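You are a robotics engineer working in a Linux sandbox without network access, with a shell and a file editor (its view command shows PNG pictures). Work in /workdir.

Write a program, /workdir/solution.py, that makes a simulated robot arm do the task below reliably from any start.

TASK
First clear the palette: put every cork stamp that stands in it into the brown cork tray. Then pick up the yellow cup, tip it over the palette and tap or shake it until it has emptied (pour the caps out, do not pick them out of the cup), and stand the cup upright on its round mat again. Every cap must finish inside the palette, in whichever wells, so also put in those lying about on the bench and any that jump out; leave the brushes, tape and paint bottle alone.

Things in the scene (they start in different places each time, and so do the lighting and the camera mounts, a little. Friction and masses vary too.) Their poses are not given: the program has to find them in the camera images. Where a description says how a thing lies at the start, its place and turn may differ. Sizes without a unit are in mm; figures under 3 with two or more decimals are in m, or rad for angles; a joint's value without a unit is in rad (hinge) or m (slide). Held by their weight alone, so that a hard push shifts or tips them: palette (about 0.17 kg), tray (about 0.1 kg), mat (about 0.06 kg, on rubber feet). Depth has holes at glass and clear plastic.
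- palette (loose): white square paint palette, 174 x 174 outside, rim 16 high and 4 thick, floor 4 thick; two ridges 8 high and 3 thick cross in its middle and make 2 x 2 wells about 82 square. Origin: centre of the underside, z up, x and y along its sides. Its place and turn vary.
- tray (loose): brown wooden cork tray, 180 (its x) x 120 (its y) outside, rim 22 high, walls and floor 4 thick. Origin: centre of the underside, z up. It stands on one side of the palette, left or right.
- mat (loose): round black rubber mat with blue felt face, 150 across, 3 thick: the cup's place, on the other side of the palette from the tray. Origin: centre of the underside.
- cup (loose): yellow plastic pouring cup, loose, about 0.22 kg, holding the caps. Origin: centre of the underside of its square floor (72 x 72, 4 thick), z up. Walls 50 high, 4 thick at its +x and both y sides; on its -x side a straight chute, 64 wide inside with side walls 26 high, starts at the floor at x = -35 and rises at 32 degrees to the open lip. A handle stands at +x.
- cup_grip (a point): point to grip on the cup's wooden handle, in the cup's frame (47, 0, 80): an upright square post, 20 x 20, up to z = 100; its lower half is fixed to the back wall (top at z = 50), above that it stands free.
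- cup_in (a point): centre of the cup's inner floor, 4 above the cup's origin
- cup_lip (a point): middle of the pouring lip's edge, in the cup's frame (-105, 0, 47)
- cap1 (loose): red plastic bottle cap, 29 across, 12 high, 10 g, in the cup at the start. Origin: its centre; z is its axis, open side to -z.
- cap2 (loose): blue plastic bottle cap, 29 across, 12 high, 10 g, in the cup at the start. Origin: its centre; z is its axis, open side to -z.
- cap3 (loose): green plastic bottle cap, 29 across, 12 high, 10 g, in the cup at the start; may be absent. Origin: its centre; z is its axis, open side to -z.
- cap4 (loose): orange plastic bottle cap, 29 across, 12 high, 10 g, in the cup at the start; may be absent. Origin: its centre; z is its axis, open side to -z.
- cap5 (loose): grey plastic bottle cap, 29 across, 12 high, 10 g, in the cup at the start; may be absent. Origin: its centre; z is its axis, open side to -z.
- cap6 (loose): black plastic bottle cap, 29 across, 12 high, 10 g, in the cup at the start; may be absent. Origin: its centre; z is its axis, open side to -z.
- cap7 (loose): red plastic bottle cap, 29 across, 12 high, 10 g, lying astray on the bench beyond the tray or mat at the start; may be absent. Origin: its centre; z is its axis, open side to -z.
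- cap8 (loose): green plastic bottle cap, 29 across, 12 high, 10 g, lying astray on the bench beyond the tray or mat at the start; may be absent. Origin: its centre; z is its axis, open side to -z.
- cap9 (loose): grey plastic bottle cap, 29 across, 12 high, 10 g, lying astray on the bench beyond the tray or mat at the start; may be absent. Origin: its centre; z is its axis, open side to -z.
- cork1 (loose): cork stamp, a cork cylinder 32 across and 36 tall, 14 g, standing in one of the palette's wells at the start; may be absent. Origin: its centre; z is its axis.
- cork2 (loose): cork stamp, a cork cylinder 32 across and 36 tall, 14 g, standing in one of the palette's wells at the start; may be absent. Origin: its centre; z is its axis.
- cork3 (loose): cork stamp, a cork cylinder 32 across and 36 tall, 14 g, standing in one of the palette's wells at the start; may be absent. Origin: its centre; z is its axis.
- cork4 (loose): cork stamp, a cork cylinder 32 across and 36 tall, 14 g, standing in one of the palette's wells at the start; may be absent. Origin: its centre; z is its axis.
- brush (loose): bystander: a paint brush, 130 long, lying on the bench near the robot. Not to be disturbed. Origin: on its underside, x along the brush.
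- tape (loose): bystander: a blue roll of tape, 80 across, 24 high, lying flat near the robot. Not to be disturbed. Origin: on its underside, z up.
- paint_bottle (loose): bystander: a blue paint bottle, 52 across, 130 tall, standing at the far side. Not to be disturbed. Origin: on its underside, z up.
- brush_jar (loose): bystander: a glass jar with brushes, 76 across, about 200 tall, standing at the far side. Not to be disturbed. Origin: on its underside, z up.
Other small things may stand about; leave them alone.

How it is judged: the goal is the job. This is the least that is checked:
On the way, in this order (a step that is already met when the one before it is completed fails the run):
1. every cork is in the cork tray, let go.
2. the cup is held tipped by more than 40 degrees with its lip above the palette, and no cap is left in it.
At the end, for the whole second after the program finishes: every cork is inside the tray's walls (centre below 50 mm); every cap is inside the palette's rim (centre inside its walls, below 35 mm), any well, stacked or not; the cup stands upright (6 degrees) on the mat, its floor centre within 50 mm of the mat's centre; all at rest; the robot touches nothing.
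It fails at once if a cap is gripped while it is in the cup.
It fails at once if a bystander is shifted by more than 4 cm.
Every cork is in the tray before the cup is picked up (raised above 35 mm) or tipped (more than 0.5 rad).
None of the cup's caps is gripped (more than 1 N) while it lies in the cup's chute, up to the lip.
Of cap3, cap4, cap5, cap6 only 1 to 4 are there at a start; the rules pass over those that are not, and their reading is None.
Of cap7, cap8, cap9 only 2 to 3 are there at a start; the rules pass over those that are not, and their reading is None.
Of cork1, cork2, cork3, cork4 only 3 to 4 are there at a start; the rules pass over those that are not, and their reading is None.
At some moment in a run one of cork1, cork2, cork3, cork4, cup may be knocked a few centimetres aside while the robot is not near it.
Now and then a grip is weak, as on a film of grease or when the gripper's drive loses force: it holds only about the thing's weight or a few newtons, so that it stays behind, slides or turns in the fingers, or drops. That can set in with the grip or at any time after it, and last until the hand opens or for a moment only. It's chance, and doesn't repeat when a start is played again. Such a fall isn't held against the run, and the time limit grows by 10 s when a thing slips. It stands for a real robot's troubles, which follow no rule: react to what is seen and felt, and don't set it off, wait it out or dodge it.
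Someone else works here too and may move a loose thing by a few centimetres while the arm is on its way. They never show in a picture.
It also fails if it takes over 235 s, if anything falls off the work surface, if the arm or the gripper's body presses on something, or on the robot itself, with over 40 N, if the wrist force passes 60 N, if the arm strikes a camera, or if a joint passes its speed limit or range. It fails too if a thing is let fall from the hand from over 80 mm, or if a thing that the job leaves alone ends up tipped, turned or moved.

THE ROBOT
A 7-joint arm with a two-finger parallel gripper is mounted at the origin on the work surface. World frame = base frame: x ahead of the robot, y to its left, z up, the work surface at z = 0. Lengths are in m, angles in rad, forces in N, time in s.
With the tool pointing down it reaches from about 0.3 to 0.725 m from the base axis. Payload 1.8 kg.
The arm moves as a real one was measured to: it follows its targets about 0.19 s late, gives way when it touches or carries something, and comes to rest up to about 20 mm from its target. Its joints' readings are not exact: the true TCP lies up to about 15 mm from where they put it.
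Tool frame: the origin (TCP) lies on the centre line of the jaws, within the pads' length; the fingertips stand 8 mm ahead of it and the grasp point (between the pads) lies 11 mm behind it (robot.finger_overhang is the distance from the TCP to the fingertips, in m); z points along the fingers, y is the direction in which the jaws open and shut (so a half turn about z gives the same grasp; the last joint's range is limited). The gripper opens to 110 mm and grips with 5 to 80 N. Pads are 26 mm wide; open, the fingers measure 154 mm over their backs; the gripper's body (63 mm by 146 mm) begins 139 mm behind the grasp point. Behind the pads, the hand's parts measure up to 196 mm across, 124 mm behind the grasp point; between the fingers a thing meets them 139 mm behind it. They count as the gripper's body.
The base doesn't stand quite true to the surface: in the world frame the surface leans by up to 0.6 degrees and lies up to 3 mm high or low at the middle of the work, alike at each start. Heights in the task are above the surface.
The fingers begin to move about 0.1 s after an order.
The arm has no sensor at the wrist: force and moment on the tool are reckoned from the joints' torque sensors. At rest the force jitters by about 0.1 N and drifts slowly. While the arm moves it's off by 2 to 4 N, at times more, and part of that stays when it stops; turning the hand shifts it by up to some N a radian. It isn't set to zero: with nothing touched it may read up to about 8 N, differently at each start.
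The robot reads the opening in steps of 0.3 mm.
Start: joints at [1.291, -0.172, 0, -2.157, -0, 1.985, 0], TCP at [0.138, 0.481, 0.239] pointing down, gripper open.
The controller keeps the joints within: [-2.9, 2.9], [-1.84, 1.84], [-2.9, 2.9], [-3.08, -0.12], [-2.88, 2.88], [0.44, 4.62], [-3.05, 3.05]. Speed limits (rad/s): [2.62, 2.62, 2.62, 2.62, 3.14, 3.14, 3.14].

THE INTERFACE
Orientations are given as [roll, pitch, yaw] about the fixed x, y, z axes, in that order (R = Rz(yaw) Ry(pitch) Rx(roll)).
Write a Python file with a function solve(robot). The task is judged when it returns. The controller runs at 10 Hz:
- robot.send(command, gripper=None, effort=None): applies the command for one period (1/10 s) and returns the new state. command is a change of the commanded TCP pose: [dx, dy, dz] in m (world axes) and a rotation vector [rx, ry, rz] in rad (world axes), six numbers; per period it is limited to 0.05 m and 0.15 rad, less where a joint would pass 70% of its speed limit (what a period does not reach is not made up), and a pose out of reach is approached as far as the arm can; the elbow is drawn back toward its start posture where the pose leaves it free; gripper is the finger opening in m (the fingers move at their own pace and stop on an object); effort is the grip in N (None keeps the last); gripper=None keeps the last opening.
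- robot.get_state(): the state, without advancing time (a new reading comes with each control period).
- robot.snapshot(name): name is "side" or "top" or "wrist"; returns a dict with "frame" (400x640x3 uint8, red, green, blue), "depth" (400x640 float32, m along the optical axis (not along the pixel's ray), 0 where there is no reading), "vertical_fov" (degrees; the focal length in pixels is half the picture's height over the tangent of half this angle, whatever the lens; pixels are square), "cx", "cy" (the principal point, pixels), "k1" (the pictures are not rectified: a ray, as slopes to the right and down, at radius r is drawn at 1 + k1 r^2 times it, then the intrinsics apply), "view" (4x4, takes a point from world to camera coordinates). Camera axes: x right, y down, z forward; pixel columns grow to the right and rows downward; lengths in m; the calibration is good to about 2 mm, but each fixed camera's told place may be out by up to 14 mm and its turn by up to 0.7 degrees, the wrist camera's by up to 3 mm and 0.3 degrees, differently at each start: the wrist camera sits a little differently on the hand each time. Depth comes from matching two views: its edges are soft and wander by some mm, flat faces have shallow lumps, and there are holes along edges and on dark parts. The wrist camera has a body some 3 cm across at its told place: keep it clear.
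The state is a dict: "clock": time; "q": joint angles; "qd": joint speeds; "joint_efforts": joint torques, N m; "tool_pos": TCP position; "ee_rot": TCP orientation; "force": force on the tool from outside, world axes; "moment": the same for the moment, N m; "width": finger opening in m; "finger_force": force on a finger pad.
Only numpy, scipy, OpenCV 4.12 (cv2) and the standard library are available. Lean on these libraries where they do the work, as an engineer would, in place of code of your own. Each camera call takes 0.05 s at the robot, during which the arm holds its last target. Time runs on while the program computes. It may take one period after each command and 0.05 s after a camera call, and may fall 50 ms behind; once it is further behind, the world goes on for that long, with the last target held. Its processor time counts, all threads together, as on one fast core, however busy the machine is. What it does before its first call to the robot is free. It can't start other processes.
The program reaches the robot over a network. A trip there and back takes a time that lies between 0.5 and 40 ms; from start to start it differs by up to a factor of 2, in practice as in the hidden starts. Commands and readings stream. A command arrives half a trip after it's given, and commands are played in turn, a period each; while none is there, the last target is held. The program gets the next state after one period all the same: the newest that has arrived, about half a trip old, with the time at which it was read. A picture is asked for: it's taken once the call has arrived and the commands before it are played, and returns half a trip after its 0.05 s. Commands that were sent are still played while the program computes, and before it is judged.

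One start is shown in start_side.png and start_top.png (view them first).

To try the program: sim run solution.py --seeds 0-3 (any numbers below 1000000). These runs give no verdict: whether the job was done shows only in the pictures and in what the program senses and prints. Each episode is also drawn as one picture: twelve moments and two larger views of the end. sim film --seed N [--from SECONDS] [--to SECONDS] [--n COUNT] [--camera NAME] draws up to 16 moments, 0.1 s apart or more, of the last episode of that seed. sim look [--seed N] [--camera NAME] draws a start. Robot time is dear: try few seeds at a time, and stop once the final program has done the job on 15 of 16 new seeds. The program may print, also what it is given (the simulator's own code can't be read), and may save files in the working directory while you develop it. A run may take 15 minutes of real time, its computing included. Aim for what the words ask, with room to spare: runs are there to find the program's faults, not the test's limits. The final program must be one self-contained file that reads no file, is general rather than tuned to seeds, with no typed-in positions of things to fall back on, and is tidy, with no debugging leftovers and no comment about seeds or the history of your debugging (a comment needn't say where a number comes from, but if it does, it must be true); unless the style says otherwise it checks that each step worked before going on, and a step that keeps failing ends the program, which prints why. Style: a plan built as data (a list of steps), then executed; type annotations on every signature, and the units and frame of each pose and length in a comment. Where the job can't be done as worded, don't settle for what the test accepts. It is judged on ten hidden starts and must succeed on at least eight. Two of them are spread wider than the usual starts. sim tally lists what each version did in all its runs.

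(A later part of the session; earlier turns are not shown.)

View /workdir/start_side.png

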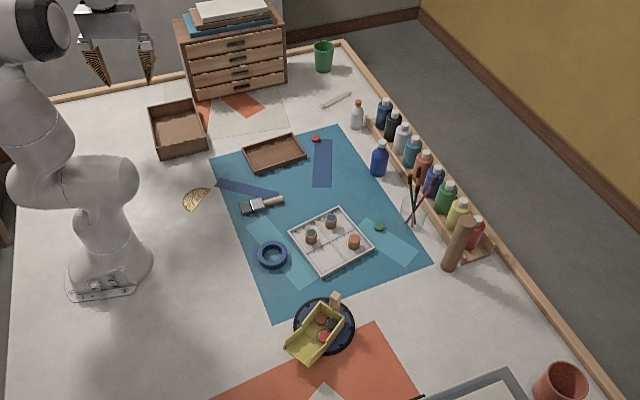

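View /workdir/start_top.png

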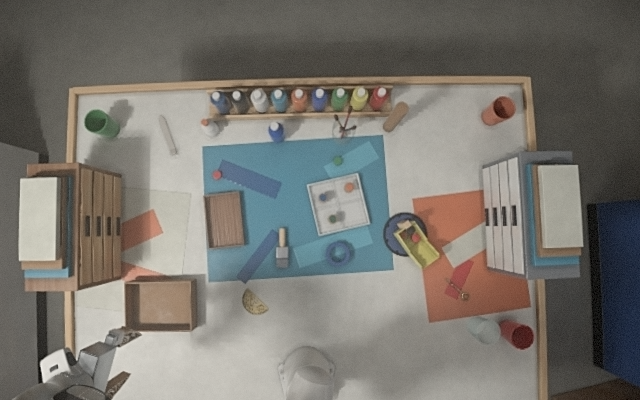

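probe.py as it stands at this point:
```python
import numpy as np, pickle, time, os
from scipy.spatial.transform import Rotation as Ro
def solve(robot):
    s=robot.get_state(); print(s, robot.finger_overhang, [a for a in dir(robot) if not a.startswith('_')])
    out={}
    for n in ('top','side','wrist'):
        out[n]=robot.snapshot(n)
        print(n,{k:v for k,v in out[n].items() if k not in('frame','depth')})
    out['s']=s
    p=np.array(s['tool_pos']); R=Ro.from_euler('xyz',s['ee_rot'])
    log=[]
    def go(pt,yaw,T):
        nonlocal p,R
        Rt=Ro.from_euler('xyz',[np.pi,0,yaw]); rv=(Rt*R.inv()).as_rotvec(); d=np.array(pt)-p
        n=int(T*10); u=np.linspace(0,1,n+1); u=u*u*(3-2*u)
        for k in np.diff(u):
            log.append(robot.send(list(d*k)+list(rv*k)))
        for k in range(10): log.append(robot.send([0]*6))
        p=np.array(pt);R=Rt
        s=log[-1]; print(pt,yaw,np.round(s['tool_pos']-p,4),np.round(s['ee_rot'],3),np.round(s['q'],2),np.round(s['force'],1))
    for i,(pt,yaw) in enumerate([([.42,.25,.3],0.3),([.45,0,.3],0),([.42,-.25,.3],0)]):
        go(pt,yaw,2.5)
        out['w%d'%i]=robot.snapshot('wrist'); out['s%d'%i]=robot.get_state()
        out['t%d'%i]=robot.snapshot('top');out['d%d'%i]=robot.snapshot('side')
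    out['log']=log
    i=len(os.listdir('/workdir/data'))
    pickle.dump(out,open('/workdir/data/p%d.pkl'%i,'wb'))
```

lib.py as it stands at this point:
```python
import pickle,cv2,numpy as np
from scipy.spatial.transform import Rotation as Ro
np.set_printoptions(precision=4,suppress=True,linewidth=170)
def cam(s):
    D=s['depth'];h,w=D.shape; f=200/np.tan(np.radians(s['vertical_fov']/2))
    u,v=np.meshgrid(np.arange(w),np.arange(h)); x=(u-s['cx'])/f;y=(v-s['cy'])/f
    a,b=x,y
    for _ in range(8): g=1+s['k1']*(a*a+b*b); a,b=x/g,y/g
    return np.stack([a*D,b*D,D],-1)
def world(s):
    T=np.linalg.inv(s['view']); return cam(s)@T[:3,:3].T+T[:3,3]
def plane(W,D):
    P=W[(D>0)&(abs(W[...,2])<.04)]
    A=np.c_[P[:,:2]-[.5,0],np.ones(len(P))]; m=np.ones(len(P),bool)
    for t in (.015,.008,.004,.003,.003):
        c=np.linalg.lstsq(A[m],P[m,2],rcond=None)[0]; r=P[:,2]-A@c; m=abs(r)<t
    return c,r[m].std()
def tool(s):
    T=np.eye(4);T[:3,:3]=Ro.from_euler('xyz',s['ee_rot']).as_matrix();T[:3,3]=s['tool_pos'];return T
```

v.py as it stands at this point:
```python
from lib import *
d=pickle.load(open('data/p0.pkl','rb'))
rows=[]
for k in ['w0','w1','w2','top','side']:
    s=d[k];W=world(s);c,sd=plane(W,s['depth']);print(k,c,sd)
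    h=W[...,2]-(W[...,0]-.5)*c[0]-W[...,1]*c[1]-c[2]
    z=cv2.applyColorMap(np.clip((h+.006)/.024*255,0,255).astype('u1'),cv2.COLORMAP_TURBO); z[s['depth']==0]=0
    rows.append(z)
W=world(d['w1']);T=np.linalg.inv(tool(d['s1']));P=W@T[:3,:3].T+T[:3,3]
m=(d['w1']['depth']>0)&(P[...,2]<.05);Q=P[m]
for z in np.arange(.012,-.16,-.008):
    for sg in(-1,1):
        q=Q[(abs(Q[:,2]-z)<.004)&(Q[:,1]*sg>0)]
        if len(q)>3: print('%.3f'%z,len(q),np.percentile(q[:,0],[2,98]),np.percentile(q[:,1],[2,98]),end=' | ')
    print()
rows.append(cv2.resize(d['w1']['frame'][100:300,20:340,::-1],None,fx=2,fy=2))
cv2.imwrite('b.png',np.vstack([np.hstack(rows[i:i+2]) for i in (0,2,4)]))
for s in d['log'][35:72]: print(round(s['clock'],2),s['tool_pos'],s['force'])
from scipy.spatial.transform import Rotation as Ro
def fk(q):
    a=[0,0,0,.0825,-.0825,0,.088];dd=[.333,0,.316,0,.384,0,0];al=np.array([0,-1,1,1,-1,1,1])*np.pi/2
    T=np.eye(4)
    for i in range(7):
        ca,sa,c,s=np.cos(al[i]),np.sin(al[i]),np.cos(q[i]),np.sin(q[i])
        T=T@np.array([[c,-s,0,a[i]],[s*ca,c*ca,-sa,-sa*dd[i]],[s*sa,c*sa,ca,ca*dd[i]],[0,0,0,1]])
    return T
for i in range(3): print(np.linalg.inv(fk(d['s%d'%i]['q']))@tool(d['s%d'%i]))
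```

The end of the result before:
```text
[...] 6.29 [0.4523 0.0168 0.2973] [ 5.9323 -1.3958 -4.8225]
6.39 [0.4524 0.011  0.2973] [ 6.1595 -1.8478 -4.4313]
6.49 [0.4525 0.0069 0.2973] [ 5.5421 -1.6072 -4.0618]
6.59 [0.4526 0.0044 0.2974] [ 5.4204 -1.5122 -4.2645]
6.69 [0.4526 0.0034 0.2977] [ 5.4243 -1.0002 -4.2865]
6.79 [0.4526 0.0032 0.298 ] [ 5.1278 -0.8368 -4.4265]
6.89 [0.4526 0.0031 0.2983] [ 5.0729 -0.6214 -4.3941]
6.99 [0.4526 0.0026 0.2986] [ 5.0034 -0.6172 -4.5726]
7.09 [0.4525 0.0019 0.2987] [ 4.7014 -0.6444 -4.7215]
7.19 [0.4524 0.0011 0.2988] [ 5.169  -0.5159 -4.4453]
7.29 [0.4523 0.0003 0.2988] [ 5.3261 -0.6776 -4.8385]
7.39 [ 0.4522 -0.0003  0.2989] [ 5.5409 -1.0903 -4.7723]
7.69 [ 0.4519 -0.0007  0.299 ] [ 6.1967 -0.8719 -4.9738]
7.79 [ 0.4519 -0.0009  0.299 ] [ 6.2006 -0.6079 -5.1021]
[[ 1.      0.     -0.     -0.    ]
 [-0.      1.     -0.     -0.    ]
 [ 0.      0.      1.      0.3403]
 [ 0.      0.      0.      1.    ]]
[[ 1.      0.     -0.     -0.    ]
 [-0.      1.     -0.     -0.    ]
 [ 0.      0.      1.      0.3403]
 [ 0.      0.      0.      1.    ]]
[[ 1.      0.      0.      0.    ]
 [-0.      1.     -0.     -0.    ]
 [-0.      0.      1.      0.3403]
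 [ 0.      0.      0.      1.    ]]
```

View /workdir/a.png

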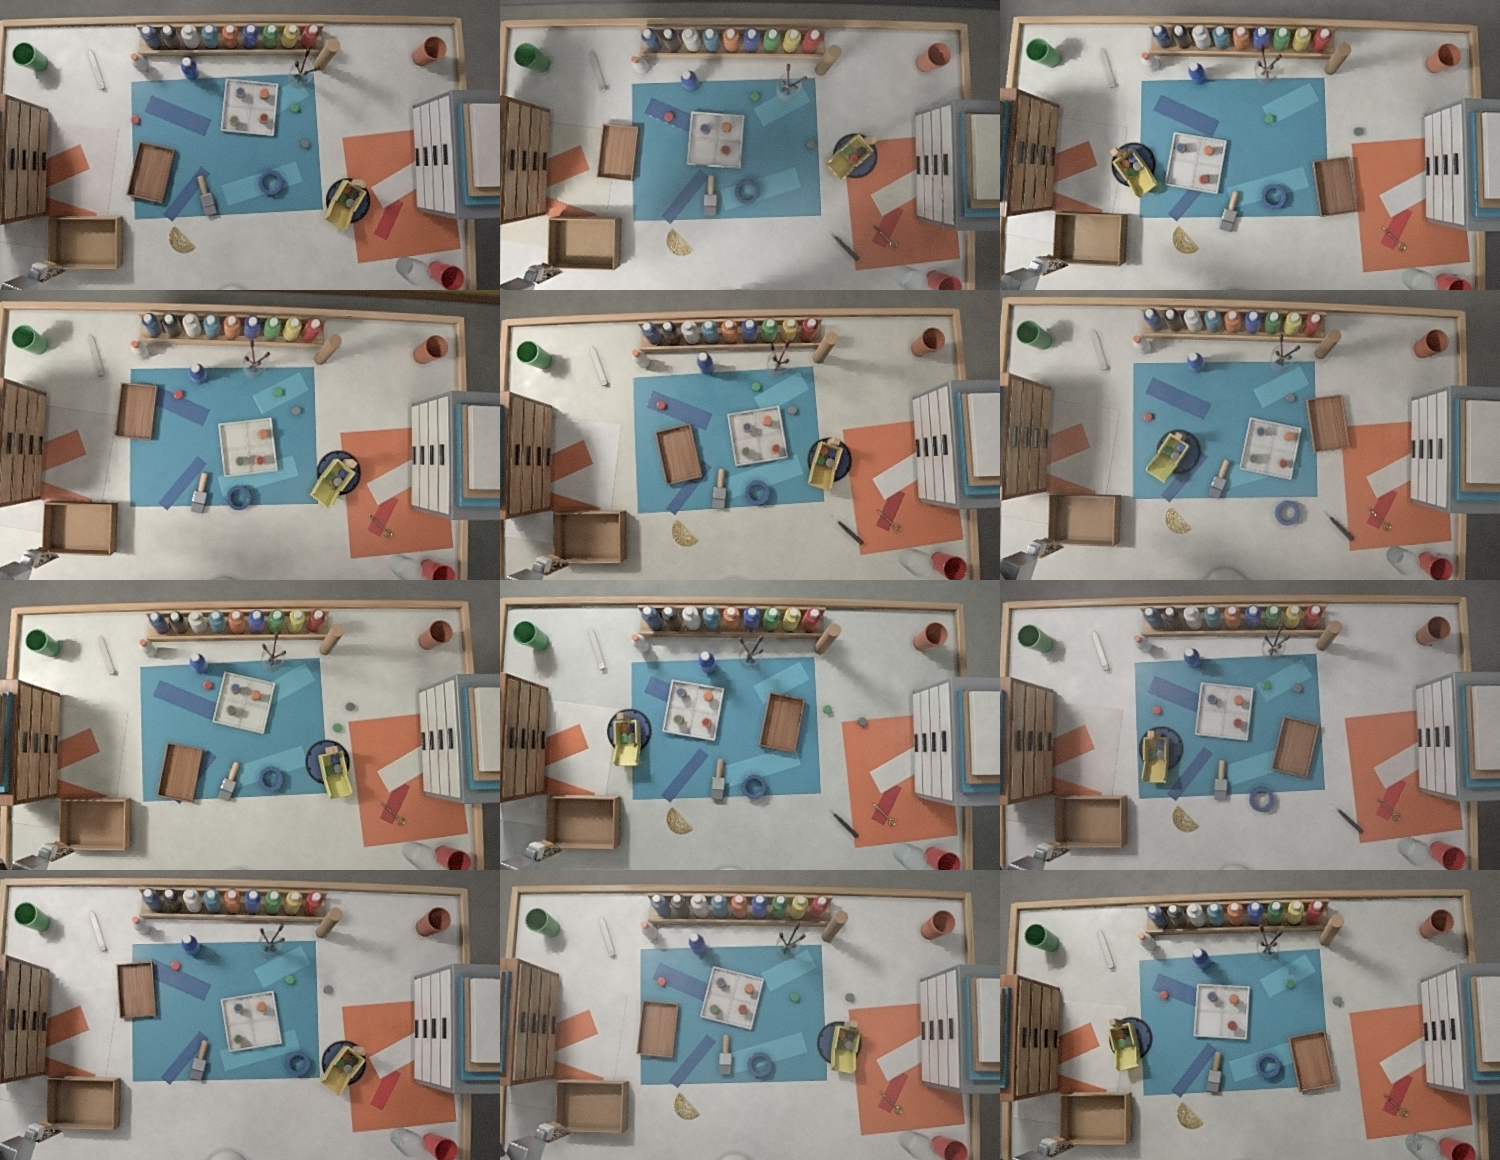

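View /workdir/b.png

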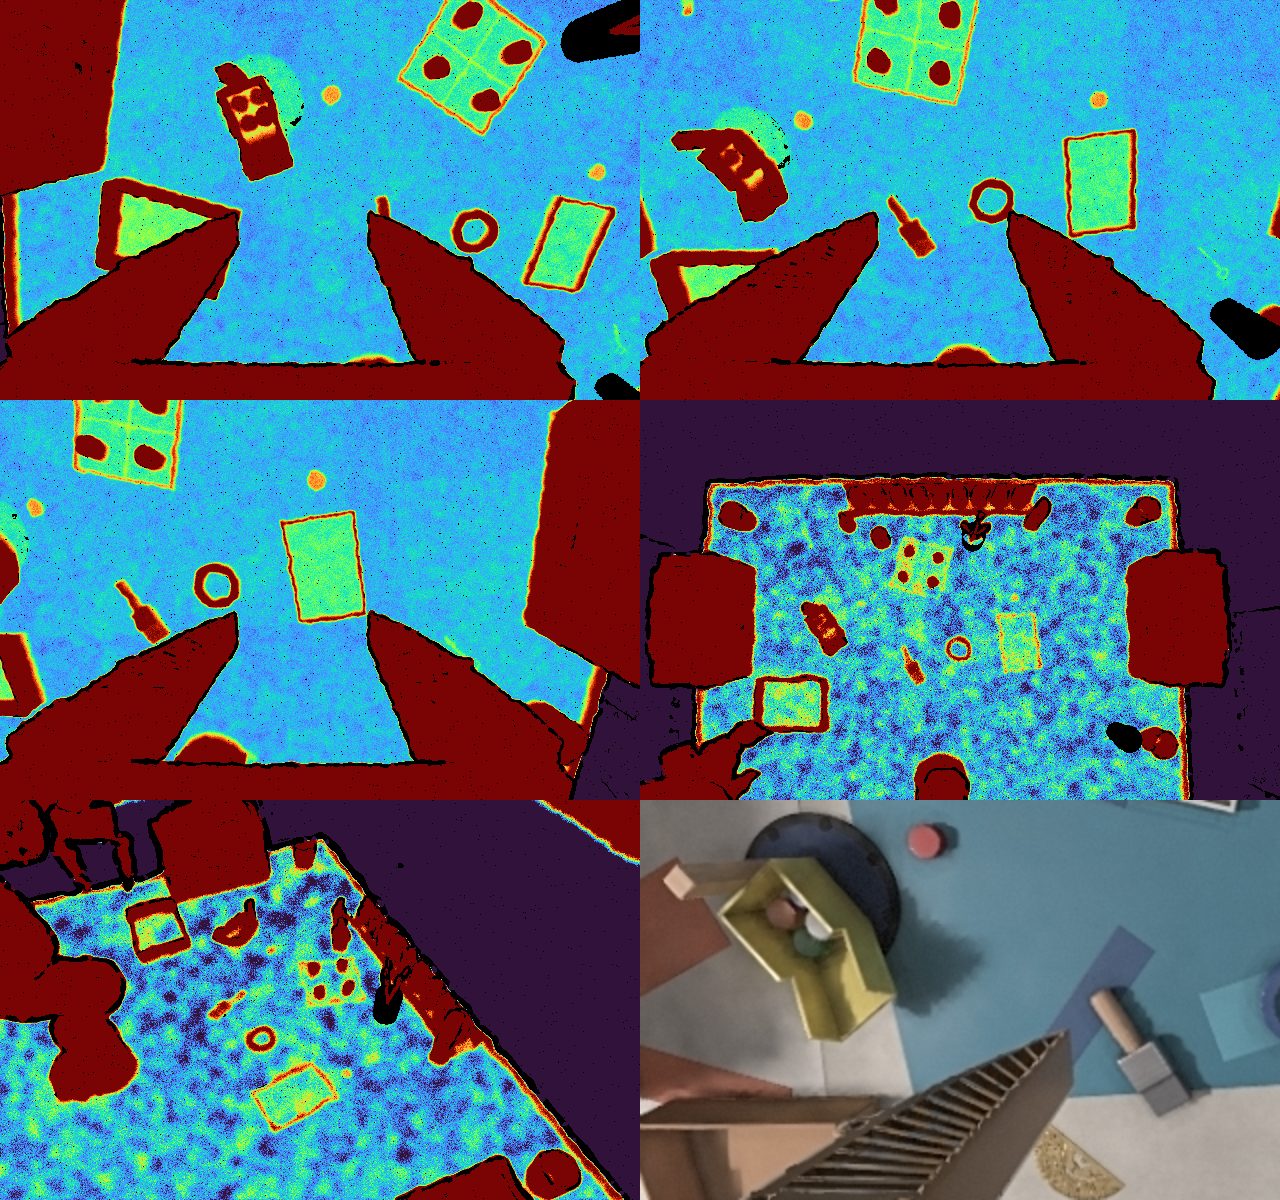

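```bash
cd /workdir; cat > probe.py <<'E'
import numpy as np, pickle, time, os
from scipy.spatial.transform import Rotation as Ro
def solve(robot):
    s=robot.get_state(); out={'views':[]}
    out['top']=robot.snapshot('top');out['side']=robot.snapshot('side')
    p=np.array(s['tool_pos']); R=Ro.from_euler('xyz',s['ee_rot'])
    log=[]
    def send(c,**k):
        nonlocal p
        p=p+c[:3]; s=robot.send(list(c),**k); s['cmd']=p.copy(); log.append(s); return s
    def look(): out['views'].append((robot.snapshot('wrist'),robot.get_state()))
    def go(pt,yaw,T,w=None):
        nonlocal R
        Rt=Ro.from_euler('xyz',[np.pi,0,yaw]); rv=(Rt*R.inv()).as_rotvec(); d=np.array(pt)-p
        n=int(T*10); u=np.linspace(0,1,n+1); u=u*u*(3-2*u)
        for k in np.diff(u): send(np.r_[d*k,rv*k],gripper=w)
        for k in range(6): send(np.zeros(6))
        R=Rt
    look()
    for pt,yaw in [([.48,.27,.25],0.2),([.55,0,.25],0),([.48,-.27,.25],-.2)]:
        go(pt,yaw,1.6); look()
    go([.55,0,.14],.5,1.6,.055); look()
    go([.5,.3,.16],1.5,1.8,.02); look()
    go([.5,-.3,.16],-1.5,3); look()
    go([.3,-.14,.10],-.4,1.8,.05);look()
    go([.3,-.14,.035],-.4,.8);look()
    f0=log[-1]['force'][2]
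    for i in range(40):
        s=send(np.array([0,0,-.002,0,0,0]))
        if s['force'][2]-f0>14: break
    for i in range(4): send(np.zeros(6))
    look()
    for i in range(8): send(np.array([0,0,.008,0,0,0]),gripper=0,effort=30)
    for i in range(6): send(np.zeros(6))
    look()
    out['log']=log
    pickle.dump(out,open('/workdir/data/q%d.pkl'%int(abs(out['top']['cx'])*100),'wb'))
E
time sim run probe.py --seeds 5-7; ls data
```

```text
seed 5: ran (24.55 s)
  peaks (forces smoothed over 0.04 s; joint_speed as a share of its limit): {'wrist_N': 19.33, 'joint_speed': 0.29}
seed 6: ran (24.59 s)
  peaks (forces smoothed over 0.04 s; joint_speed as a share of its limit): {'wrist_N': 19.27, 'joint_speed': 0.29}; upsets: ['cork1 knocked at 17.1 s']
seed 7: ran (24.42 s)
  peaks (forces smoothed over 0.04 s; joint_speed as a share of its limit): {'wrist_N': 16.65, 'joint_speed': 0.29}
seed 5 drawn, picture: /workdir/pics/film_4_5.png
seed 6 drawn, picture: /workdir/pics/film_4_6.png
seed 7 drawn, picture: /workdir/pics/film_4_7.png
3 run
p0.pkl
q31587.pkl

real	0m30.353s
user	0m0.030s
sys	0m0.007s
```

```bash
cd /workdir; cat > v.py <<'E'
from lib import *
d=pickle.load(open('data/q31587.pkl','rb'))
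rows=[]
for s,st in d['views']:
    W=world(s);c,sd=plane(W,s['depth']);p=st['tool_pos']
    print(p,c,'sd %.4f'%sd,'true h %.4f'%(p[2]-(p[0]-.5)*c[0]-p[1]*c[1]-c[2]),st['width'],st['q'])
    h=W[...,2]-(W[...,0]-.5)*c[0]-W[...,1]*c[1]-c[2]
    z=cv2.applyColorMap(np.clip((h+.006)/.05*255,0,255).astype('u1'),cv2.COLORMAP_TURBO); z[s['depth']==0]=0
    rows.append(np.hstack([s['frame'][...,::-1],z]))
cv2.imwrite('b.png',np.vstack([rows[i] for i in (2,4,5,9)]))
for s in d['log'][-65:]: print(round(s['clock'],2),s['cmd'],s['tool_pos']-s['cmd'],s['force'],s['width'],s['finger_force'])
# finger outline on plane x=.011
s,st=d['views'][-1]
for s,st in (d['views'][2],d['views'][-1]):
  T=np.linalg.inv(tool(st));P=world(s)@T[:3,:3].T+T[:3,3]
  Q=P[(s['depth']>0)&(P[...,0]>.007)&(P[...,0]<.016)&(abs(P[...,1])<.11)]
  for z in np.arange(.012,-.14,-.008):
    for sg in(-1,1):
        q=Q[(abs(Q[:,2]-z)<.002)&(Q[:,1]*sg>0)]
        if len(q)>3: print('%.3f'%z,len(q),np.median(q[:,0]).round(4),np.percentile(q[:,1],[2,98]),end=' | ')
    print()
E
python3 v.py
```

View /workdir/b.png

```text
[0.1372 0.4775 0.2353] [0.0215 0.0101 0.0159] sd 0.0011 true h 0.2224 0.110495 [ 1.291  -0.1707 -0.     -2.1638 -0.      1.9847 -0.    ]
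[0.4792 0.2673 0.2461] [ 0.0188 -0.0115  0.0141] sd 0.0011 true h 0.2355 0.110495 [ 0.7728 -0.0406 -0.2507 -1.9919 -0.0293  1.963   0.3178]
[0.5445 0.0011 0.2465] [ 0.0082 -0.0226  0.0093] sd 0.0011 true h 0.2369 0.110495 [ 0.3048 -0.0488 -0.2902 -1.9983 -0.0291  1.9562  0.0351]
[ 0.4746 -0.2652  0.2465] [-0.005  -0.0282  0.0022] sd 0.0011 true h 0.2368 0.110495 [-0.1882 -0.0515 -0.3092 -2.0008 -0.0291  1.9562 -0.2775]
[0.5409 0.0003 0.1381] [ 0.0096 -0.0197  0.0093] sd 0.0011 true h 0.1284 0.055104 [-0.0345  0.0589  0.0411 -2.1541 -0.0167  2.1983 -0.4716]
[0.4962 0.301  0.1574] [ 0.0181 -0.0089  0.013 ] sd 0.0011 true h 0.1472 0.02009 [ 0.3421  0.1308  0.2037 -2.0157 -0.0167  2.1519 -0.9277]
[ 0.4954 -0.296   0.1572] [-0.0051 -0.0277  0.0014] sd 0.0009 true h 0.1476 0.02009 [-0.3108  0.1231 -0.2259 -2.0269  0.0119  2.1539  0.9429]
[ 0.2955 -0.135   0.0996] [ 0.0025 -0.0223  0.0073] sd 0.0010 true h 0.0898 0.049937999999999996 [-0.3246 -0.5391 -0.1183 -2.8671 -0.0772  2.307   0.0482]
[ 0.2938 -0.1319  0.0362] [ 0.004  -0.017   0.0082] sd 0.0008 true h 0.0266 0.049937999999999996 [-0.3246 -0.3708 -0.1173 -2.9439 -0.0772  2.5608  0.0481]
[ 0.2963 -0.1339  0.0124] [ 0.0048 -0.0146  0.0084] sd 0.0008 true h 0.0030 0.049937999999999996 [-0.3246 -0.276  -0.1173 -2.9505 -0.0772  2.6677  0.0468]
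[ 0.3002 -0.1347  0.0566] [ 0.0035 -0.0191  0.0078] sd 0.0009 true h 0.0469 0.000574 [-0.3246 -0.431  -0.1183 -2.928  -0.0772  2.5025  0.0462]
16.61 [ 0.3519 -0.1815  0.1156] [ 0.0376 -0.0238  0.0055] [ 0.0271 -2.8678 -0.7543] 0.049937999999999996 0.0
16.71 [ 0.3377 -0.1702  0.1113] [ 0.034  -0.0227  0.0052] [ 0.5837 -2.4971  0.9726] 0.049937999999999996 0.0
16.81 [ 0.3252 -0.1602  0.1076] [ 0.0294 -0.0209  0.0046] [-1.3258 -1.7508 -0.0415] 0.049937999999999996 0.0
16.91 [ 0.3148 -0.1519  0.1044] [ 0.0243 -0.0179  0.0037] [ 0.3828 -0.8822 -0.119 ] 0.049937999999999996 0.0
17.01 [ 0.3069 -0.1455  0.1021] [ 0.0186 -0.0137  0.0027] [ 0.1364 -1.9285 -0.2125] 0.049937999999999996 0.0
17.11 [ 0.3018 -0.1414  0.1005] [ 0.0122 -0.0088  0.0015] [-0.2297 -0.4022  0.3909] 0.049937999999999996 0.0
17.21 [ 0.3  -0.14  0.1 ] [ 0.005  -0.0032 -0.    ] [-0.4003 -0.4107 -0.1359] 0.049937999999999996 0.0
17.31 [ 0.3  -0.14  0.1 ] [-0.001   0.0015 -0.0011] [-0.7468  0.119  -0.1992] 0.049937999999999996 0.0
17.41 [ 0.3  -0.14  0.1 ] [-0.004   0.0038 -0.0012] [0.3302 0.0423 0.3628] 0.049937999999999996 0.0
17.51 [ 0.3  -0.14  0.1 ] [-0.0049  0.0047 -0.0008] [ 0.3142 -0.2657  0.3951] 0.049937999999999996 0.0
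17.61 [ 0.3  -0.14  0.1 ] [-0.0049  0.0049 -0.0005] [ 0.0637 -0.3467 -0.1685] 0.049937999999999996 0.0
17.71 [ 0.3  -0.14  0.1 ] [-0.0047  0.0049 -0.0005] [ 0.1485 -0.2654 -0.2299] 0.049937999999999996 0.0
17.81 [ 0.3  -0.14  0.1 ] [-0.0046  0.0049 -0.0004] [ 0.0501 -0.451  -0.169 ] 0.049937999999999996 0.0
17.98 [ 0.3    -0.14    0.0972] [-0.0045  0.0051  0.0024] [ 0.1085 -0.3696 -0.248 ] 0.049937999999999996 0.0
18.07 [ 0.3    -0.14    0.0898] [-0.0042  0.0051  0.0094] [ 0.096  -0.4805  0.148 ] 0.049937999999999996 0.0
18.18 [ 0.3    -0.14    0.0794] [-0.0037  0.0053  0.0182] [-0.2407 -0.3938  0.9047] 0.049937999999999996 0.0
18.27 [ 0.3    -0.14    0.0675] [-0.0033  0.0058  0.0257] [-0.4124 -0.2875  2.1592] 0.049937999999999996 0.0
18.38 [ 0.3    -0.14    0.0556] [-0.0033  0.0065  0.0296] [-0.1126 -0.8708  1.2808] 0.049937999999999996 0.0
18.48 [ 0.3    -0.14    0.0452] [-0.0036  0.0073  0.0293] [-0.2665 -0.9233  1.3469] 0.049937999999999996 0.0
18.57 [ 0.3    -0.14    0.0378] [-0.0042  0.0079  0.025 ] [-0.1745 -0.7117  0.2781] 0.049937999999999996 0.0
18.68 [ 0.3   -0.14   0.035] [-0.005   0.0082  0.0169] [-0.1366 -0.7267  0.3212] 0.049937999999999996 0.0
18.77 [ 0.3   -0.14   0.035] [-0.0057  0.0083  0.0085] [ 0.1589 -0.7346  0.0598] 0.049937999999999996 0.0
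18.88 [ 0.3   -0.14   0.035] [-0.0062  0.0082  0.0035] [-0.4494 -1.5158 -0.5323] 0.049937999999999996 0.0
18.98 [ 0.3   -0.14   0.035] [-0.0065  0.0082  0.0014] [-0.2272 -0.8104  0.6281] 0.049937999999999996 0.0
19.07 [ 0.3   -0.14   0.035] [-0.0064  0.0082  0.0011] [ 0.0717 -0.675   0.8693] 0.049937999999999996 0.0
19.18 [ 0.3   -0.14   0.035] [-0.0063  0.0081  0.0012] [ 0.1728 -0.3846  0.7752] 0.049937999999999996 0.0
19.27 [ 0.3   -0.14   0.035] [-0.0062  0.0081  0.0012] [ 0.2531 -0.5044  0.6845] 0.049937999999999996 0.0
19.45 [ 0.3   -0.14   0.033] [-0.0062  0.0081  0.0032] [ 0.2491 -0.389   0.739 ] 0.049937999999999996 0.0
19.55 [ 0.3   -0.14   0.031] [-0.0059  0.008   0.0053] [ 0.3583 -0.398   0.6624] 0.049937999999999996 0.0
19.65 [ 0.3   -0.14   0.029] [-0.0052  0.0077  0.0071] [ 0.1844 -0.745   0.7308] 0.049937999999999996 0.0
19.75 [ 0.3   -0.14   0.027] [-0.0047  0.0074  0.0082] [ 0.3482 -0.6533  1.5508] 0.049937999999999996 0.0
19.85 [ 0.3   -0.14   0.025] [-0.0043  0.0072  0.0087] [ 0.008  -0.4762  1.6708] 0.049937999999999996 0.0
19.95 [ 0.3   -0.14   0.023] [-0.0042  0.007   0.0087] [ 0.2416 -0.3968  1.4188] 0.049937999999999996 0.0
20.05 [ 0.3   -0.14   0.021] [-0.0041  0.0069  0.0086] [0.317  0.5271 1.1648] 0.049937999999999996 0.0
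20.15 [ 0.3   -0.14   0.019] [-0.0041  0.0068  0.0085] [0.2984 0.7362 1.3299] 0.049937999999999996 0.0
20.25 [ 0.3   -0.14   0.017] [-0.0042  0.0067  0.0084] [0.1945 0.2968 1.6459] 0.049937999999999996 0.0
20.35 [ 0.3   -0.14   0.015] [-0.0041  0.0067  0.0084] [-0.404  -0.1354  1.0675] 0.049937999999999996 0.0
20.45 [ 0.3   -0.14   0.013] [-0.0041  0.0066  0.0085] [-0.1706 -0.2334  1.2777] 0.049937999999999996 0.0
20.55 [ 0.3   -0.14   0.011] [-0.0041  0.0065  0.0085] [-0.605  -1.1778  1.5164] 0.049937999999999996 0.0
20.65 [ 0.3   -0.14   0.009] [-0.0041  0.0064  0.0085] [-0.2519 -1.1862  1.1715] 0.049937999999999996 0.0
20.75 [ 0.3   -0.14   0.007] [-0.0041  0.0063  0.0086] [-0.2901 -0.8522  0.9984] 0.049937999999999996 0.0
20.85 [ 0.3   -0.14   0.005] [-0.0041  0.0063  0.0086] [-0.2569 -0.6763  1.7329] 0.049937999999999996 0.39118198910728097
20.95 [ 0.3   -0.14   0.003] [-0.0039  0.0061  0.0098] [-2.4951  1.084  10.7616] 0.049937999999999996 4.84812169255747
21.05 [ 0.3   -0.14   0.001] [-0.0039  0.0061  0.0118] [-2.7528  0.9205 10.4666] 0.049937999999999996 4.88633849832695
21.15 [ 0.3   -0.14  -0.001] [-0.0038  0.0061  0.0138] [-3.1456  1.1046 10.6109] 0.049937999999999996 4.991121216444299
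21.25 [ 0.3   -0.14  -0.003] [-0.0038  0.0061  0.0156] [-4.1028  1.4029 13.534 ] 0.049937999999999996 6.496194539358839
21.35 [ 0.3   -0.14  -0.005] [-0.0037  0.0061  0.0175] [-4.9076  1.4623 15.951 ] 0.049937999999999996 7.582787408027798
21.45 [ 0.3   -0.14  -0.005] [-0.0037  0.0061  0.0174] [-6.0323  1.599  18.6384] 0.049937999999999996 8.891953972633928
21.55 [ 0.3   -0.14  -0.005] [-0.0037  0.0061  0.0174] [-5.9897  1.717  18.9764] 0.049937999999999996 9.050580505281687
21.65 [ 0.3   -0.14  -0.005] [-0.0037  0.0061  0.0174] [-6.1072  1.6439 18.9133] 0.049937999999999996 9.049810648430139
21.75 [ 0.3   -0.14  -0.005] [-0.0037  0.0061  0.0174] [-6.0715  1.6197 19.1481] 0.049937999999999996 9.048206669976935
21.92 [ 0.3   -0.14   0.003] [-0.0037  0.0061  0.0094] [-5.9782  1.6594 18.9882] 0.049937999999999996 9.047281349776313
22.02 [ 0.3   -0.14   0.011] [-0.0018  0.0052  0.0019] [-0.843  -2.0982  7.2308] 0.030135 3.2153262896463275
22.12 [ 0.3   -0.14   0.019] [-0.0013  0.005  -0.0059] [-0.8658 -0.5919  4.4859] 0.004305 2.1043088799342513
22.22 [ 0.3   -0.14   0.027] [-0.001   0.0048 -0.0134] [-0.4848 -0.231   0.5301] 0.000574 0.021939616490271874
22.32 [ 0.3   -0.14   0.035] [-0.002   0.0053 -0.0199] [-0.88   -0.0205 -0.4295] 0.000574 0.0
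22.42 [ 0.3   -0.14   0.043] [-0.0028  0.0057 -0.0236] [-0.8958 -0.9847 -0.5334] 0.000574 0.0
22.52 [ 0.3   -0.14   0.051] [-0.0024  0.0056 -0.0246] [-0.677  -0.2129 -1.1533] 0.000574 0.0
22.62 [ 0.3   -0.14   0.059] [-0.0016  0.0054 -0.0241] [-0.3289 -0.474  -1.2294] 0.000574 0.0
22.72 [ 0.3   -0.14   0.059] [-0.001   0.0053 -0.0154] [-0.1772  0.373  -0.4658] 0.000574 0.0
22.82 [ 0.3   -0.14   0.059] [-0.0001  0.0051 -0.008 ] [-0.404  -0.0416  1.1214] 0.000574 0.0
22.92 [ 0.3   -0.14   0.059] [ 0.0004  0.0051 -0.0039] [-0.2289 -0.3901  1.4418] 0.000574 0.0
23.02 [ 0.3   -0.14   0.059] [ 0.0006  0.0051 -0.0024] [-0.519  -0.5352  1.1872] 0.000574 0.0
23.12 [ 0.3   -0.14   0.059] [ 0.0004  0.0052 -0.0024] [-0.4015 -0.587   0.6431] 0.000574 0.0
23.22 [ 0.3   -0.14   0.059] [ 0.0003  0.0053 -0.0024] [-0.2959 -0.8805  0.9186] 0.000574 0.0


-0.004 15 0.0113 [-0.0658 -0.053 ] | -0.004 19 0.0103 [0.0566 0.0698] | 
-0.012 56 0.0106 [-0.0682 -0.0533] | -0.012 47 0.0102 [0.0559 0.0676] | 
-0.020 61 0.0102 [-0.0689 -0.0533] | -0.020 52 0.0101 [0.0557 0.0703] | 
-0.028 70 0.01 [-0.0773 -0.0533] | -0.028 54 0.0102 [0.056 0.075] | 
-0.036 94 0.0102 [-0.0767 -0.0532] | -0.036 67 0.0105 [0.0559 0.0798] | 
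-0.044 102 0.0101 [-0.0806 -0.0544] | -0.044 113 0.0106 [0.0565 0.0837] | 
-0.052 110 0.0101 [-0.081  -0.0538] | -0.052 108 0.0106 [0.0565 0.084 ] | 
-0.060 155 0.0105 [-0.0825 -0.054 ] | -0.060 138 0.0109 [0.0562 0.088 ] | 
-0.068 190 0.0105 [-0.0897 -0.0537] | -0.068 174 0.0111 [0.0565 0.0883] | 
-0.076 219 0.0108 [-0.0908 -0.0534] | -0.076 243 0.0112 [0.0565 0.0935] | 
-0.084 298 0.011 [-0.091  -0.0535] | -0.084 293 0.0111 [0.0567 0.0928] | 
-0.092 317 0.0111 [-0.09   -0.0531] | -0.092 292 0.0112 [0.0566 0.0931] | 
-0.100 409 0.0109 [-0.0901 -0.0532] | -0.100 402 0.0112 [0.056  0.0925] | 
-0.108 385 0.011 [-0.0928 -0.0531] | -0.108 402 0.0114 [0.0564 0.0944] | 
-0.116 482 0.0117 [-0.0932 -0.053 ] | -0.116 445 0.0118 [0.0567 0.0959] | 
-0.124 559 0.0131 [-0.0943 -0.0652] | -0.124 587 0.0132 [0.0681 0.0965] | 
-0.132 668 0.013 [-0.0951 -0.0649] | -0.132 694 0.0132 [0.0679 0.0961] | 
-0.140 1337 0.0111 [-0.0933 -0.0639] | -0.140 1427 0.0113 [0.0673 0.0961] | 

0.004 6 0.0096 [-0.0087 -0.0006] | 0.004 4 0.0089 [0.0002 0.0066] | 
-0.004 17 0.0102 [-0.0104 -0.0007] | -0.004 22 0.0095 [0.0003 0.0111] | 
-0.012 23 0.0109 [-0.0154 -0.0004] | -0.012 23 0.0099 [0.0009 0.0146] | 
-0.020 34 0.0106 [-0.0177 -0.0008] | -0.020 31 0.0104 [0.0008 0.0169] | 
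-0.028 54 0.0106 [-0.0193 -0.0012] | -0.028 55 0.0113 [0.0003 0.0218] | 
-0.036 80 0.0109 [-0.0228 -0.0009] | -0.036 66 0.0115 [0.0004 0.0253] | 
-0.044 80 0.0109 [-0.0266 -0.0006] | -0.044 88 0.0113 [0.0002 0.0266] | 
-0.052 105 0.011 [-0.0288 -0.0006] | -0.052 130 0.0112 [0.0008 0.0274] | 
-0.060 140 0.0111 [-0.0305 -0.0005] | -0.060 119 0.0112 [0.0004 0.0313] | 
-0.068 159 0.0111 [-0.0312 -0.0007] | -0.068 188 0.0113 [0.0004 0.0347] | 
-0.076 239 0.0111 [-0.0366 -0.001 ] | -0.076 242 0.0114 [0.0008 0.0385] | 
-0.084 238 0.0112 [-0.0359 -0.0011] | -0.084 275 0.0114 [0.0009 0.039 ] | 
-0.092 293 0.0111 [-0.035  -0.0008] | -0.092 318 0.0114 [0.0008 0.0378] | 
-0.100 402 0.011 [-0.036 -0.001] | -0.100 464 0.0114 [0.0009 0.0379] | 
-0.108 346 0.0112 [-0.0363 -0.001 ] | -0.108 402 0.0112 [0.0007 0.0394] | 
-0.116 401 0.012 [-0.0399 -0.0004] | -0.116 506 0.0116 [0.0004 0.0412] | 
-0.124 583 0.0132 [-0.0386 -0.011 ] | -0.124 556 0.0133 [0.0135 0.0424] | 
-0.132 693 0.0133 [-0.039  -0.0105] | -0.132 709 0.0133 [0.0143 0.0424] | 
-0.140 1602 0.0112 [-0.0389 -0.0103] | -0.140 1611 0.0113 [0.0144 0.0422] |
```

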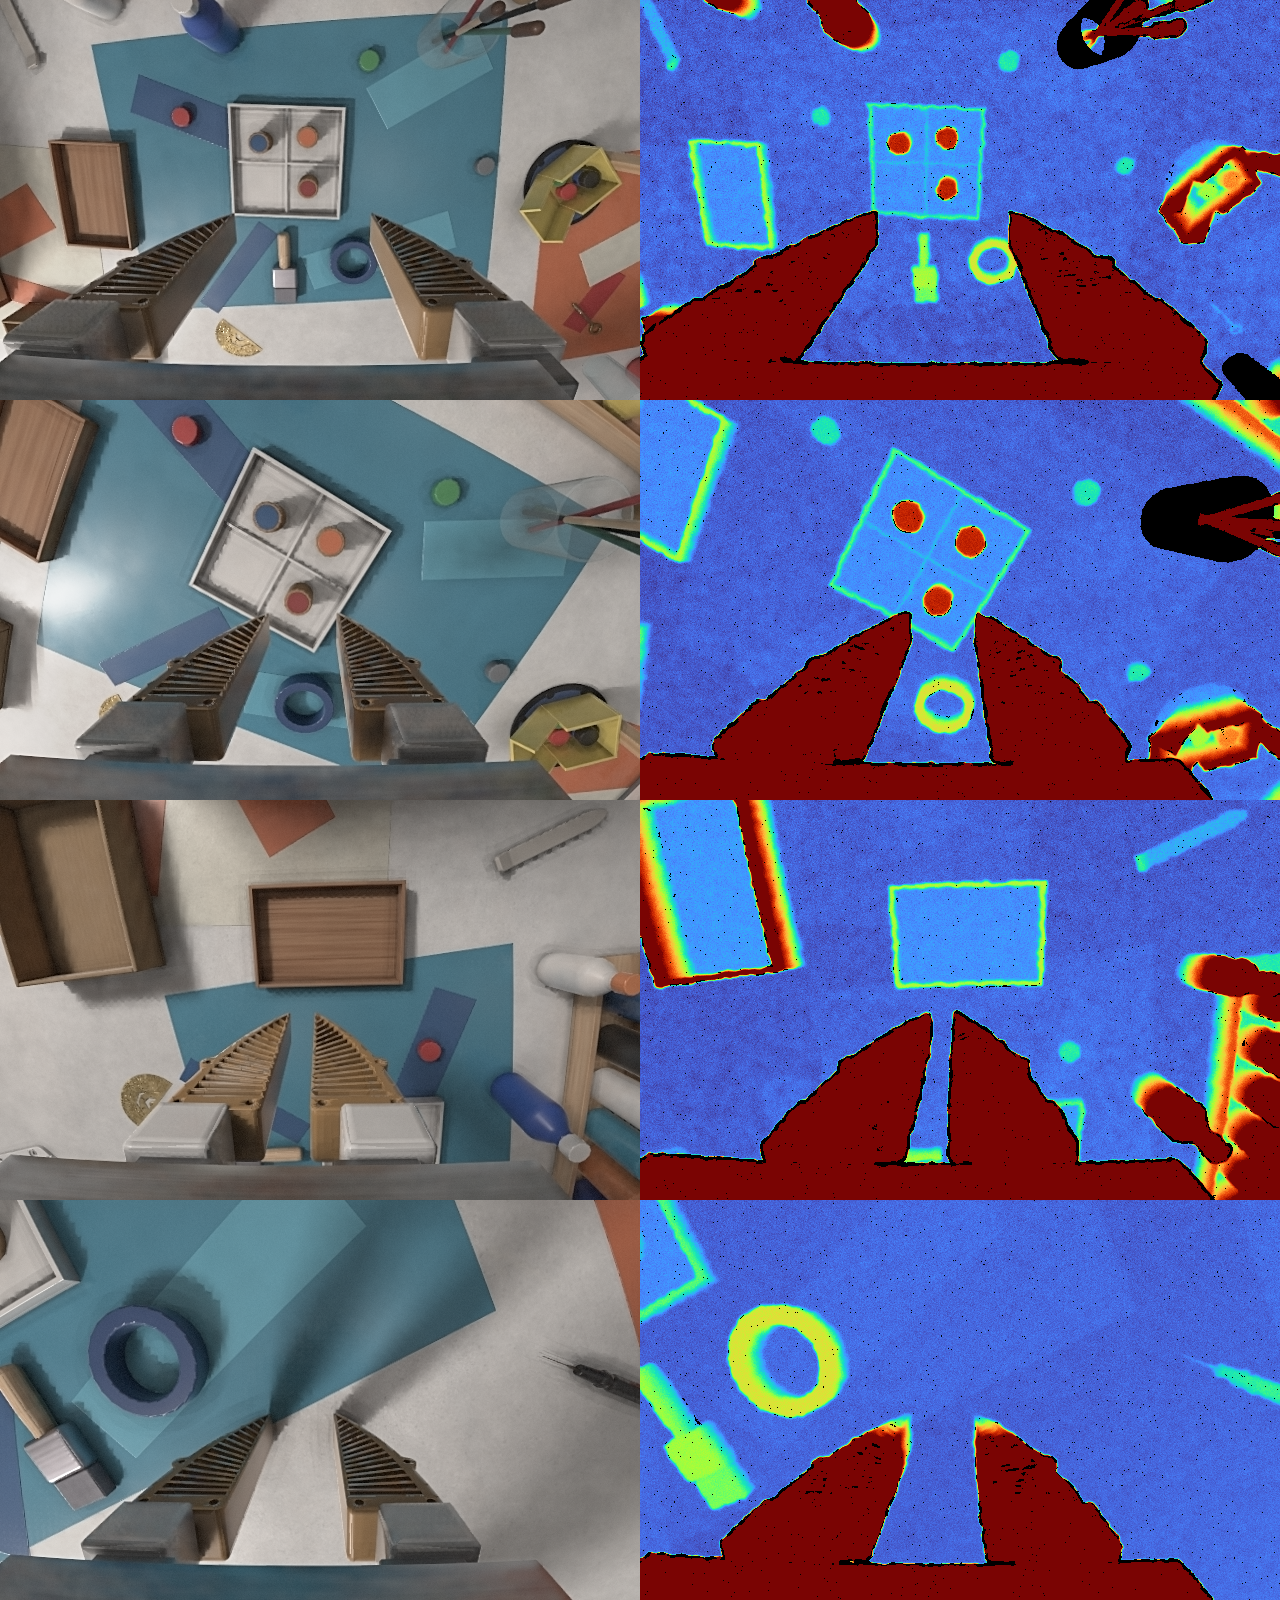

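```bash
cd /workdir; cat > k.py <<'E'
from lib import *
a=[0,0,0,.0825,-.0825,0,.088];dd=[.333,0,.316,0,.384,0,0];al=np.array([0,-1,1,1,-1,1,1])*np.pi/2
def fk(q):
    T=np.eye(4);F=[]
    for i in range(7):
        ca,sa,c,s=np.cos(al[i]),np.sin(al[i]),np.cos(q[i]),np.sin(q[i])
        T=T@np.array([[c,-s,0,a[i]],[s*ca,c*ca,-sa,-sa*dd[i]],[s*sa,c*sa,ca,ca*dd[i]],[0,0,0,1]]);F.append(T)
    F=np.array(F);p=T[:3,3]+T[:3,2]*.3403
    return p,T[:3,:3],np.vstack([np.cross(F[:,:3,2],p-F[:,:3,3]).T,F[:,:3,2].T])
q0=np.array([1.291,-.172,0,-2.157,0,1.985,0])
lo=np.array([-2.9,-1.84,-2.9,-3.08,-2.88,.44,-3.05]);hi=np.array([2.9,1.84,2.9,-.12,2.88,4.62,3.05])
def ik(q,p,R):
    for _ in range(4):
        c,C,J=fk(q);e=np.r_[p-c,Ro.from_matrix(R@C.T).as_rotvec()]
        Ji=J.T@np.linalg.inv(J@J.T+1e-3*np.eye(6)); q=q+Ji@e+.02*(np.eye(7)-Ji@J)@(q0-q)
    return q,np.linalg.norm(e[:3])
for px,py in[(.45,0),(.57,.1),(.68,-.05)]:
  for s in(1,-1):
    for cy in range(-120,121,30):
        c=np.radians(cy); yaw=c+s*np.pi/2
        if abs(yaw)>2.7: continue
        q=np.array([0,0,0,-2.1,0,2.1,-yaw]);Rg=Ro.from_euler('xyz',[np.pi,0,s*np.pi/2]);m=9;mv=0;E=0
        for t in [0,0,0]+list(range(0,96,5)):
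            Rc=Ro.from_euler('xyz',[0,-np.radians(t),c]);p=np.array([px,py,.03+max(0,(40-t)*.0017)])+Rc.apply([.152,0,.019])
            qn,e=ik(q,p,(Rc*Rg).as_matrix())
            if t: mv=max(mv,abs(qn-q).max()/.087);E=max(E,e);m=min(m,(qn-lo).min(),(hi-qn).min())
            q=qn
        print(px,py,s,cy,'margin %.2f rate %.1f err %.3f'%(m,mv,E),q.round(2))
E
python3 k.py
```

```text
0.45 0 1 -120 margin 0.39 rate 1.9 err 0.000 [ 0.79  1.25 -0.45 -1.   -0.57  0.83  0.73]
0.45 0 1 -90 margin 0.60 rate 1.6 err 0.000 [ 1.    0.79 -0.29 -1.82 -0.84  1.24  1.02]
0.45 0 1 -60 margin 0.44 rate 2.0 err 0.000 [ 0.98  0.45 -0.06 -2.41 -1.2   1.4   1.3 ]
0.45 0 1 -30 margin 0.04 rate 3.5 err 0.000 [ 0.9   0.22  0.1  -2.94 -1.63  1.46  1.59]
0.45 0 1 0 margin -1.02 rate 4.9 err 0.002 [ 0.18  1.19 -0.15 -2.83  0.23  5.64 -1.26]
0.45 0 1 30 margin -0.57 rate 4.1 err 0.004 [ 0.24 -1.54 -2.37 -3.06 -0.31  2.76 -3.62]
0.45 0 1 60 margin -0.98 rate 2.1 err 0.000 [ 0.95 -1.13 -2.01 -2.51  0.5   2.11 -3.94]
0.45 0 -1 -60 margin -1.39 rate 2.0 err 0.000 [ 0.97  0.45 -0.05 -2.41 -1.2   1.4   4.44]
0.45 0 -1 -30 margin -1.68 rate 3.4 err 0.001 [ 0.96  0.22  0.04 -2.94 -1.62  1.48  4.73]
0.45 0 -1 0 margin -1.04 rate 3.4 err 0.001 [ 0.01  1.18 -0.01 -2.82  0.01  5.66  1.58]
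0.45 0 -1 30 margin 0.06 rate 5.1 err 0.009 [ 0.95 -0.5  -2.09 -2.94  1.44  1.92 -1.57]
0.45 0 -1 60 margin 0.42 rate 3.0 err 0.000 [-0.14  0.63 -0.77 -2.39  1.4   1.01 -1.39]
0.45 0 -1 90 margin 0.46 rate 1.6 err 0.000 [-0.36  0.83 -0.44 -1.77  1.13  0.9  -1.22]
0.45 0 -1 120 margin 0.20 rate 1.9 err 0.001 [-0.46  1.22 -0.15 -0.95  0.95  0.64 -0.94]
0.57 0.1 1 -120 margin 0.40 rate 5.2 err 0.164 [ 1.12  1.11 -0.64 -1.44 -0.28  1.05  0.64]
0.57 0.1 1 -90 margin 0.52 rate 1.8 err 0.001 [ 1.03  1.32 -0.55 -0.94 -0.73  1.09  0.58]
0.57 0.1 1 -60 margin 0.92 rate 1.7 err 0.000 [ 1.24  0.76 -0.41 -1.92 -1.13  1.53  1.  ]
0.57 0.1 1 -30 margin 0.51 rate 3.1 err 0.000 [ 1.14  0.41 -0.27 -2.53 -1.72  1.62  1.37]
0.57 0.1 1 0 margin 0.08 rate 6.0 err 0.002 [ 1.53  1.39 -0.73 -2.76  0.94  4.54 -0.48]
0.57 0.1 1 30 margin -1.57 rate 5.4 err 0.001 [ 0.09  0.27 -0.39 -2.86  2.33  1.43 -4.62]
0.57 0.1 1 60 margin -1.34 rate 2.3 err 0.000 [-0.12  0.53 -0.42 -2.35  1.69  1.3  -4.39]
0.57 0.1 -1 -60 margin -1.02 rate 1.7 err 0.000 [ 1.49  0.87 -0.7  -1.94 -0.96  1.7   4.07]
0.57 0.1 -1 -30 margin -1.48 rate 3.2 err 0.000 [ 1.43  0.46 -0.55 -2.53 -1.66  1.74  4.53]
0.57 0.1 -1 0 margin -0.42 rate 2.6 err 0.000 [ 0.79  1.   -0.32 -2.65  0.65  5.04  2.08]
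0.57 0.1 -1 30 margin 0.21 rate 4.9 err 0.000 [ 0.23  0.29 -0.52 -2.87  2.36  1.4  -1.45]
0.57 0.1 -1 60 margin 0.66 rate 2.2 err 0.000 [-0.06  0.54 -0.48 -2.35  1.71  1.27 -1.24]
0.57 0.1 -1 90 margin 0.67 rate 1.5 err 0.000 [-0.32  0.87 -0.21 -1.64  1.33  1.11 -0.99]
0.57 0.1 -1 120 margin 0.34 rate 3.1 err 0.029 [-0.47  1.44  0.32 -0.61  0.9   0.83 -0.53]
0.68 -0.05 1 -120 margin -1.26 rate 18.1 err 0.288 [-0.01  2.27 -1.05  1.14 -0.41  0.2   0.03]
0.68 -0.05 1 -90 margin 0.46 rate 1.5 err 0.001 [ 0.83  1.38 -0.72 -0.95 -0.73  1.38  0.5 ]
0.68 -0.05 1 -60 margin 0.92 rate 2.4 err 0.000 [ 1.24  0.92 -0.82 -1.97 -1.19  1.98  1.  ]
0.68 -0.05 1 -30 margin -0.16 rate 4.3 err 0.001 [ 1.87  2.   -1.08 -2.57  0.53  3.38  0.13]
0.68 -0.05 1 0 margin -0.36 rate 5.7 err 0.005 [ 0.12  0.96 -0.26 -2.37 -0.01  4.98 -1.36]
0.68 -0.05 1 30 margin -1.37 rate 3.9 err 0.004 [-0.4   0.47 -0.17 -2.39  2.09  1.56 -4.42]
0.68 -0.05 1 60 margin -1.06 rate 1.7 err 0.000 [-0.67  0.8   0.01 -1.74  1.5   1.42 -4.11]
0.68 -0.05 -1 -60 margin -0.23 rate 2.4 err 0.000 [ 1.73  1.94 -1.35 -2.05  0.27  2.46  3.28]
0.68 -0.05 -1 -30 margin 0.36 rate 4.3 err 0.001 [ 1.12  1.2  -0.68 -2.27  1.21  4.26  1.97]
0.68 -0.05 -1 0 margin -0.25 rate 5.7 err 0.005 [-0.63  1.02  0.46 -2.41 -0.39  4.87  1.12]
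0.68 -0.05 -1 30 margin 0.68 rate 4.0 err 0.004 [-0.2   0.49 -0.36 -2.4   2.15  1.49 -1.25]
0.68 -0.05 -1 60 margin 0.89 rate 1.7 err 0.000 [-0.52  0.81 -0.18 -1.74  1.59  1.33 -0.97]
0.68 -0.05 -1 90 margin 0.34 rate 2.8 err 0.026 [-0.73  1.43  0.33 -0.64  1.04  1.08 -0.48]
0.68 -0.05 -1 120 margin -1.56 rate 28.5 err 0.236 [-0.1   2.37  0.94  1.23  0.59  0.1   0.11]
```

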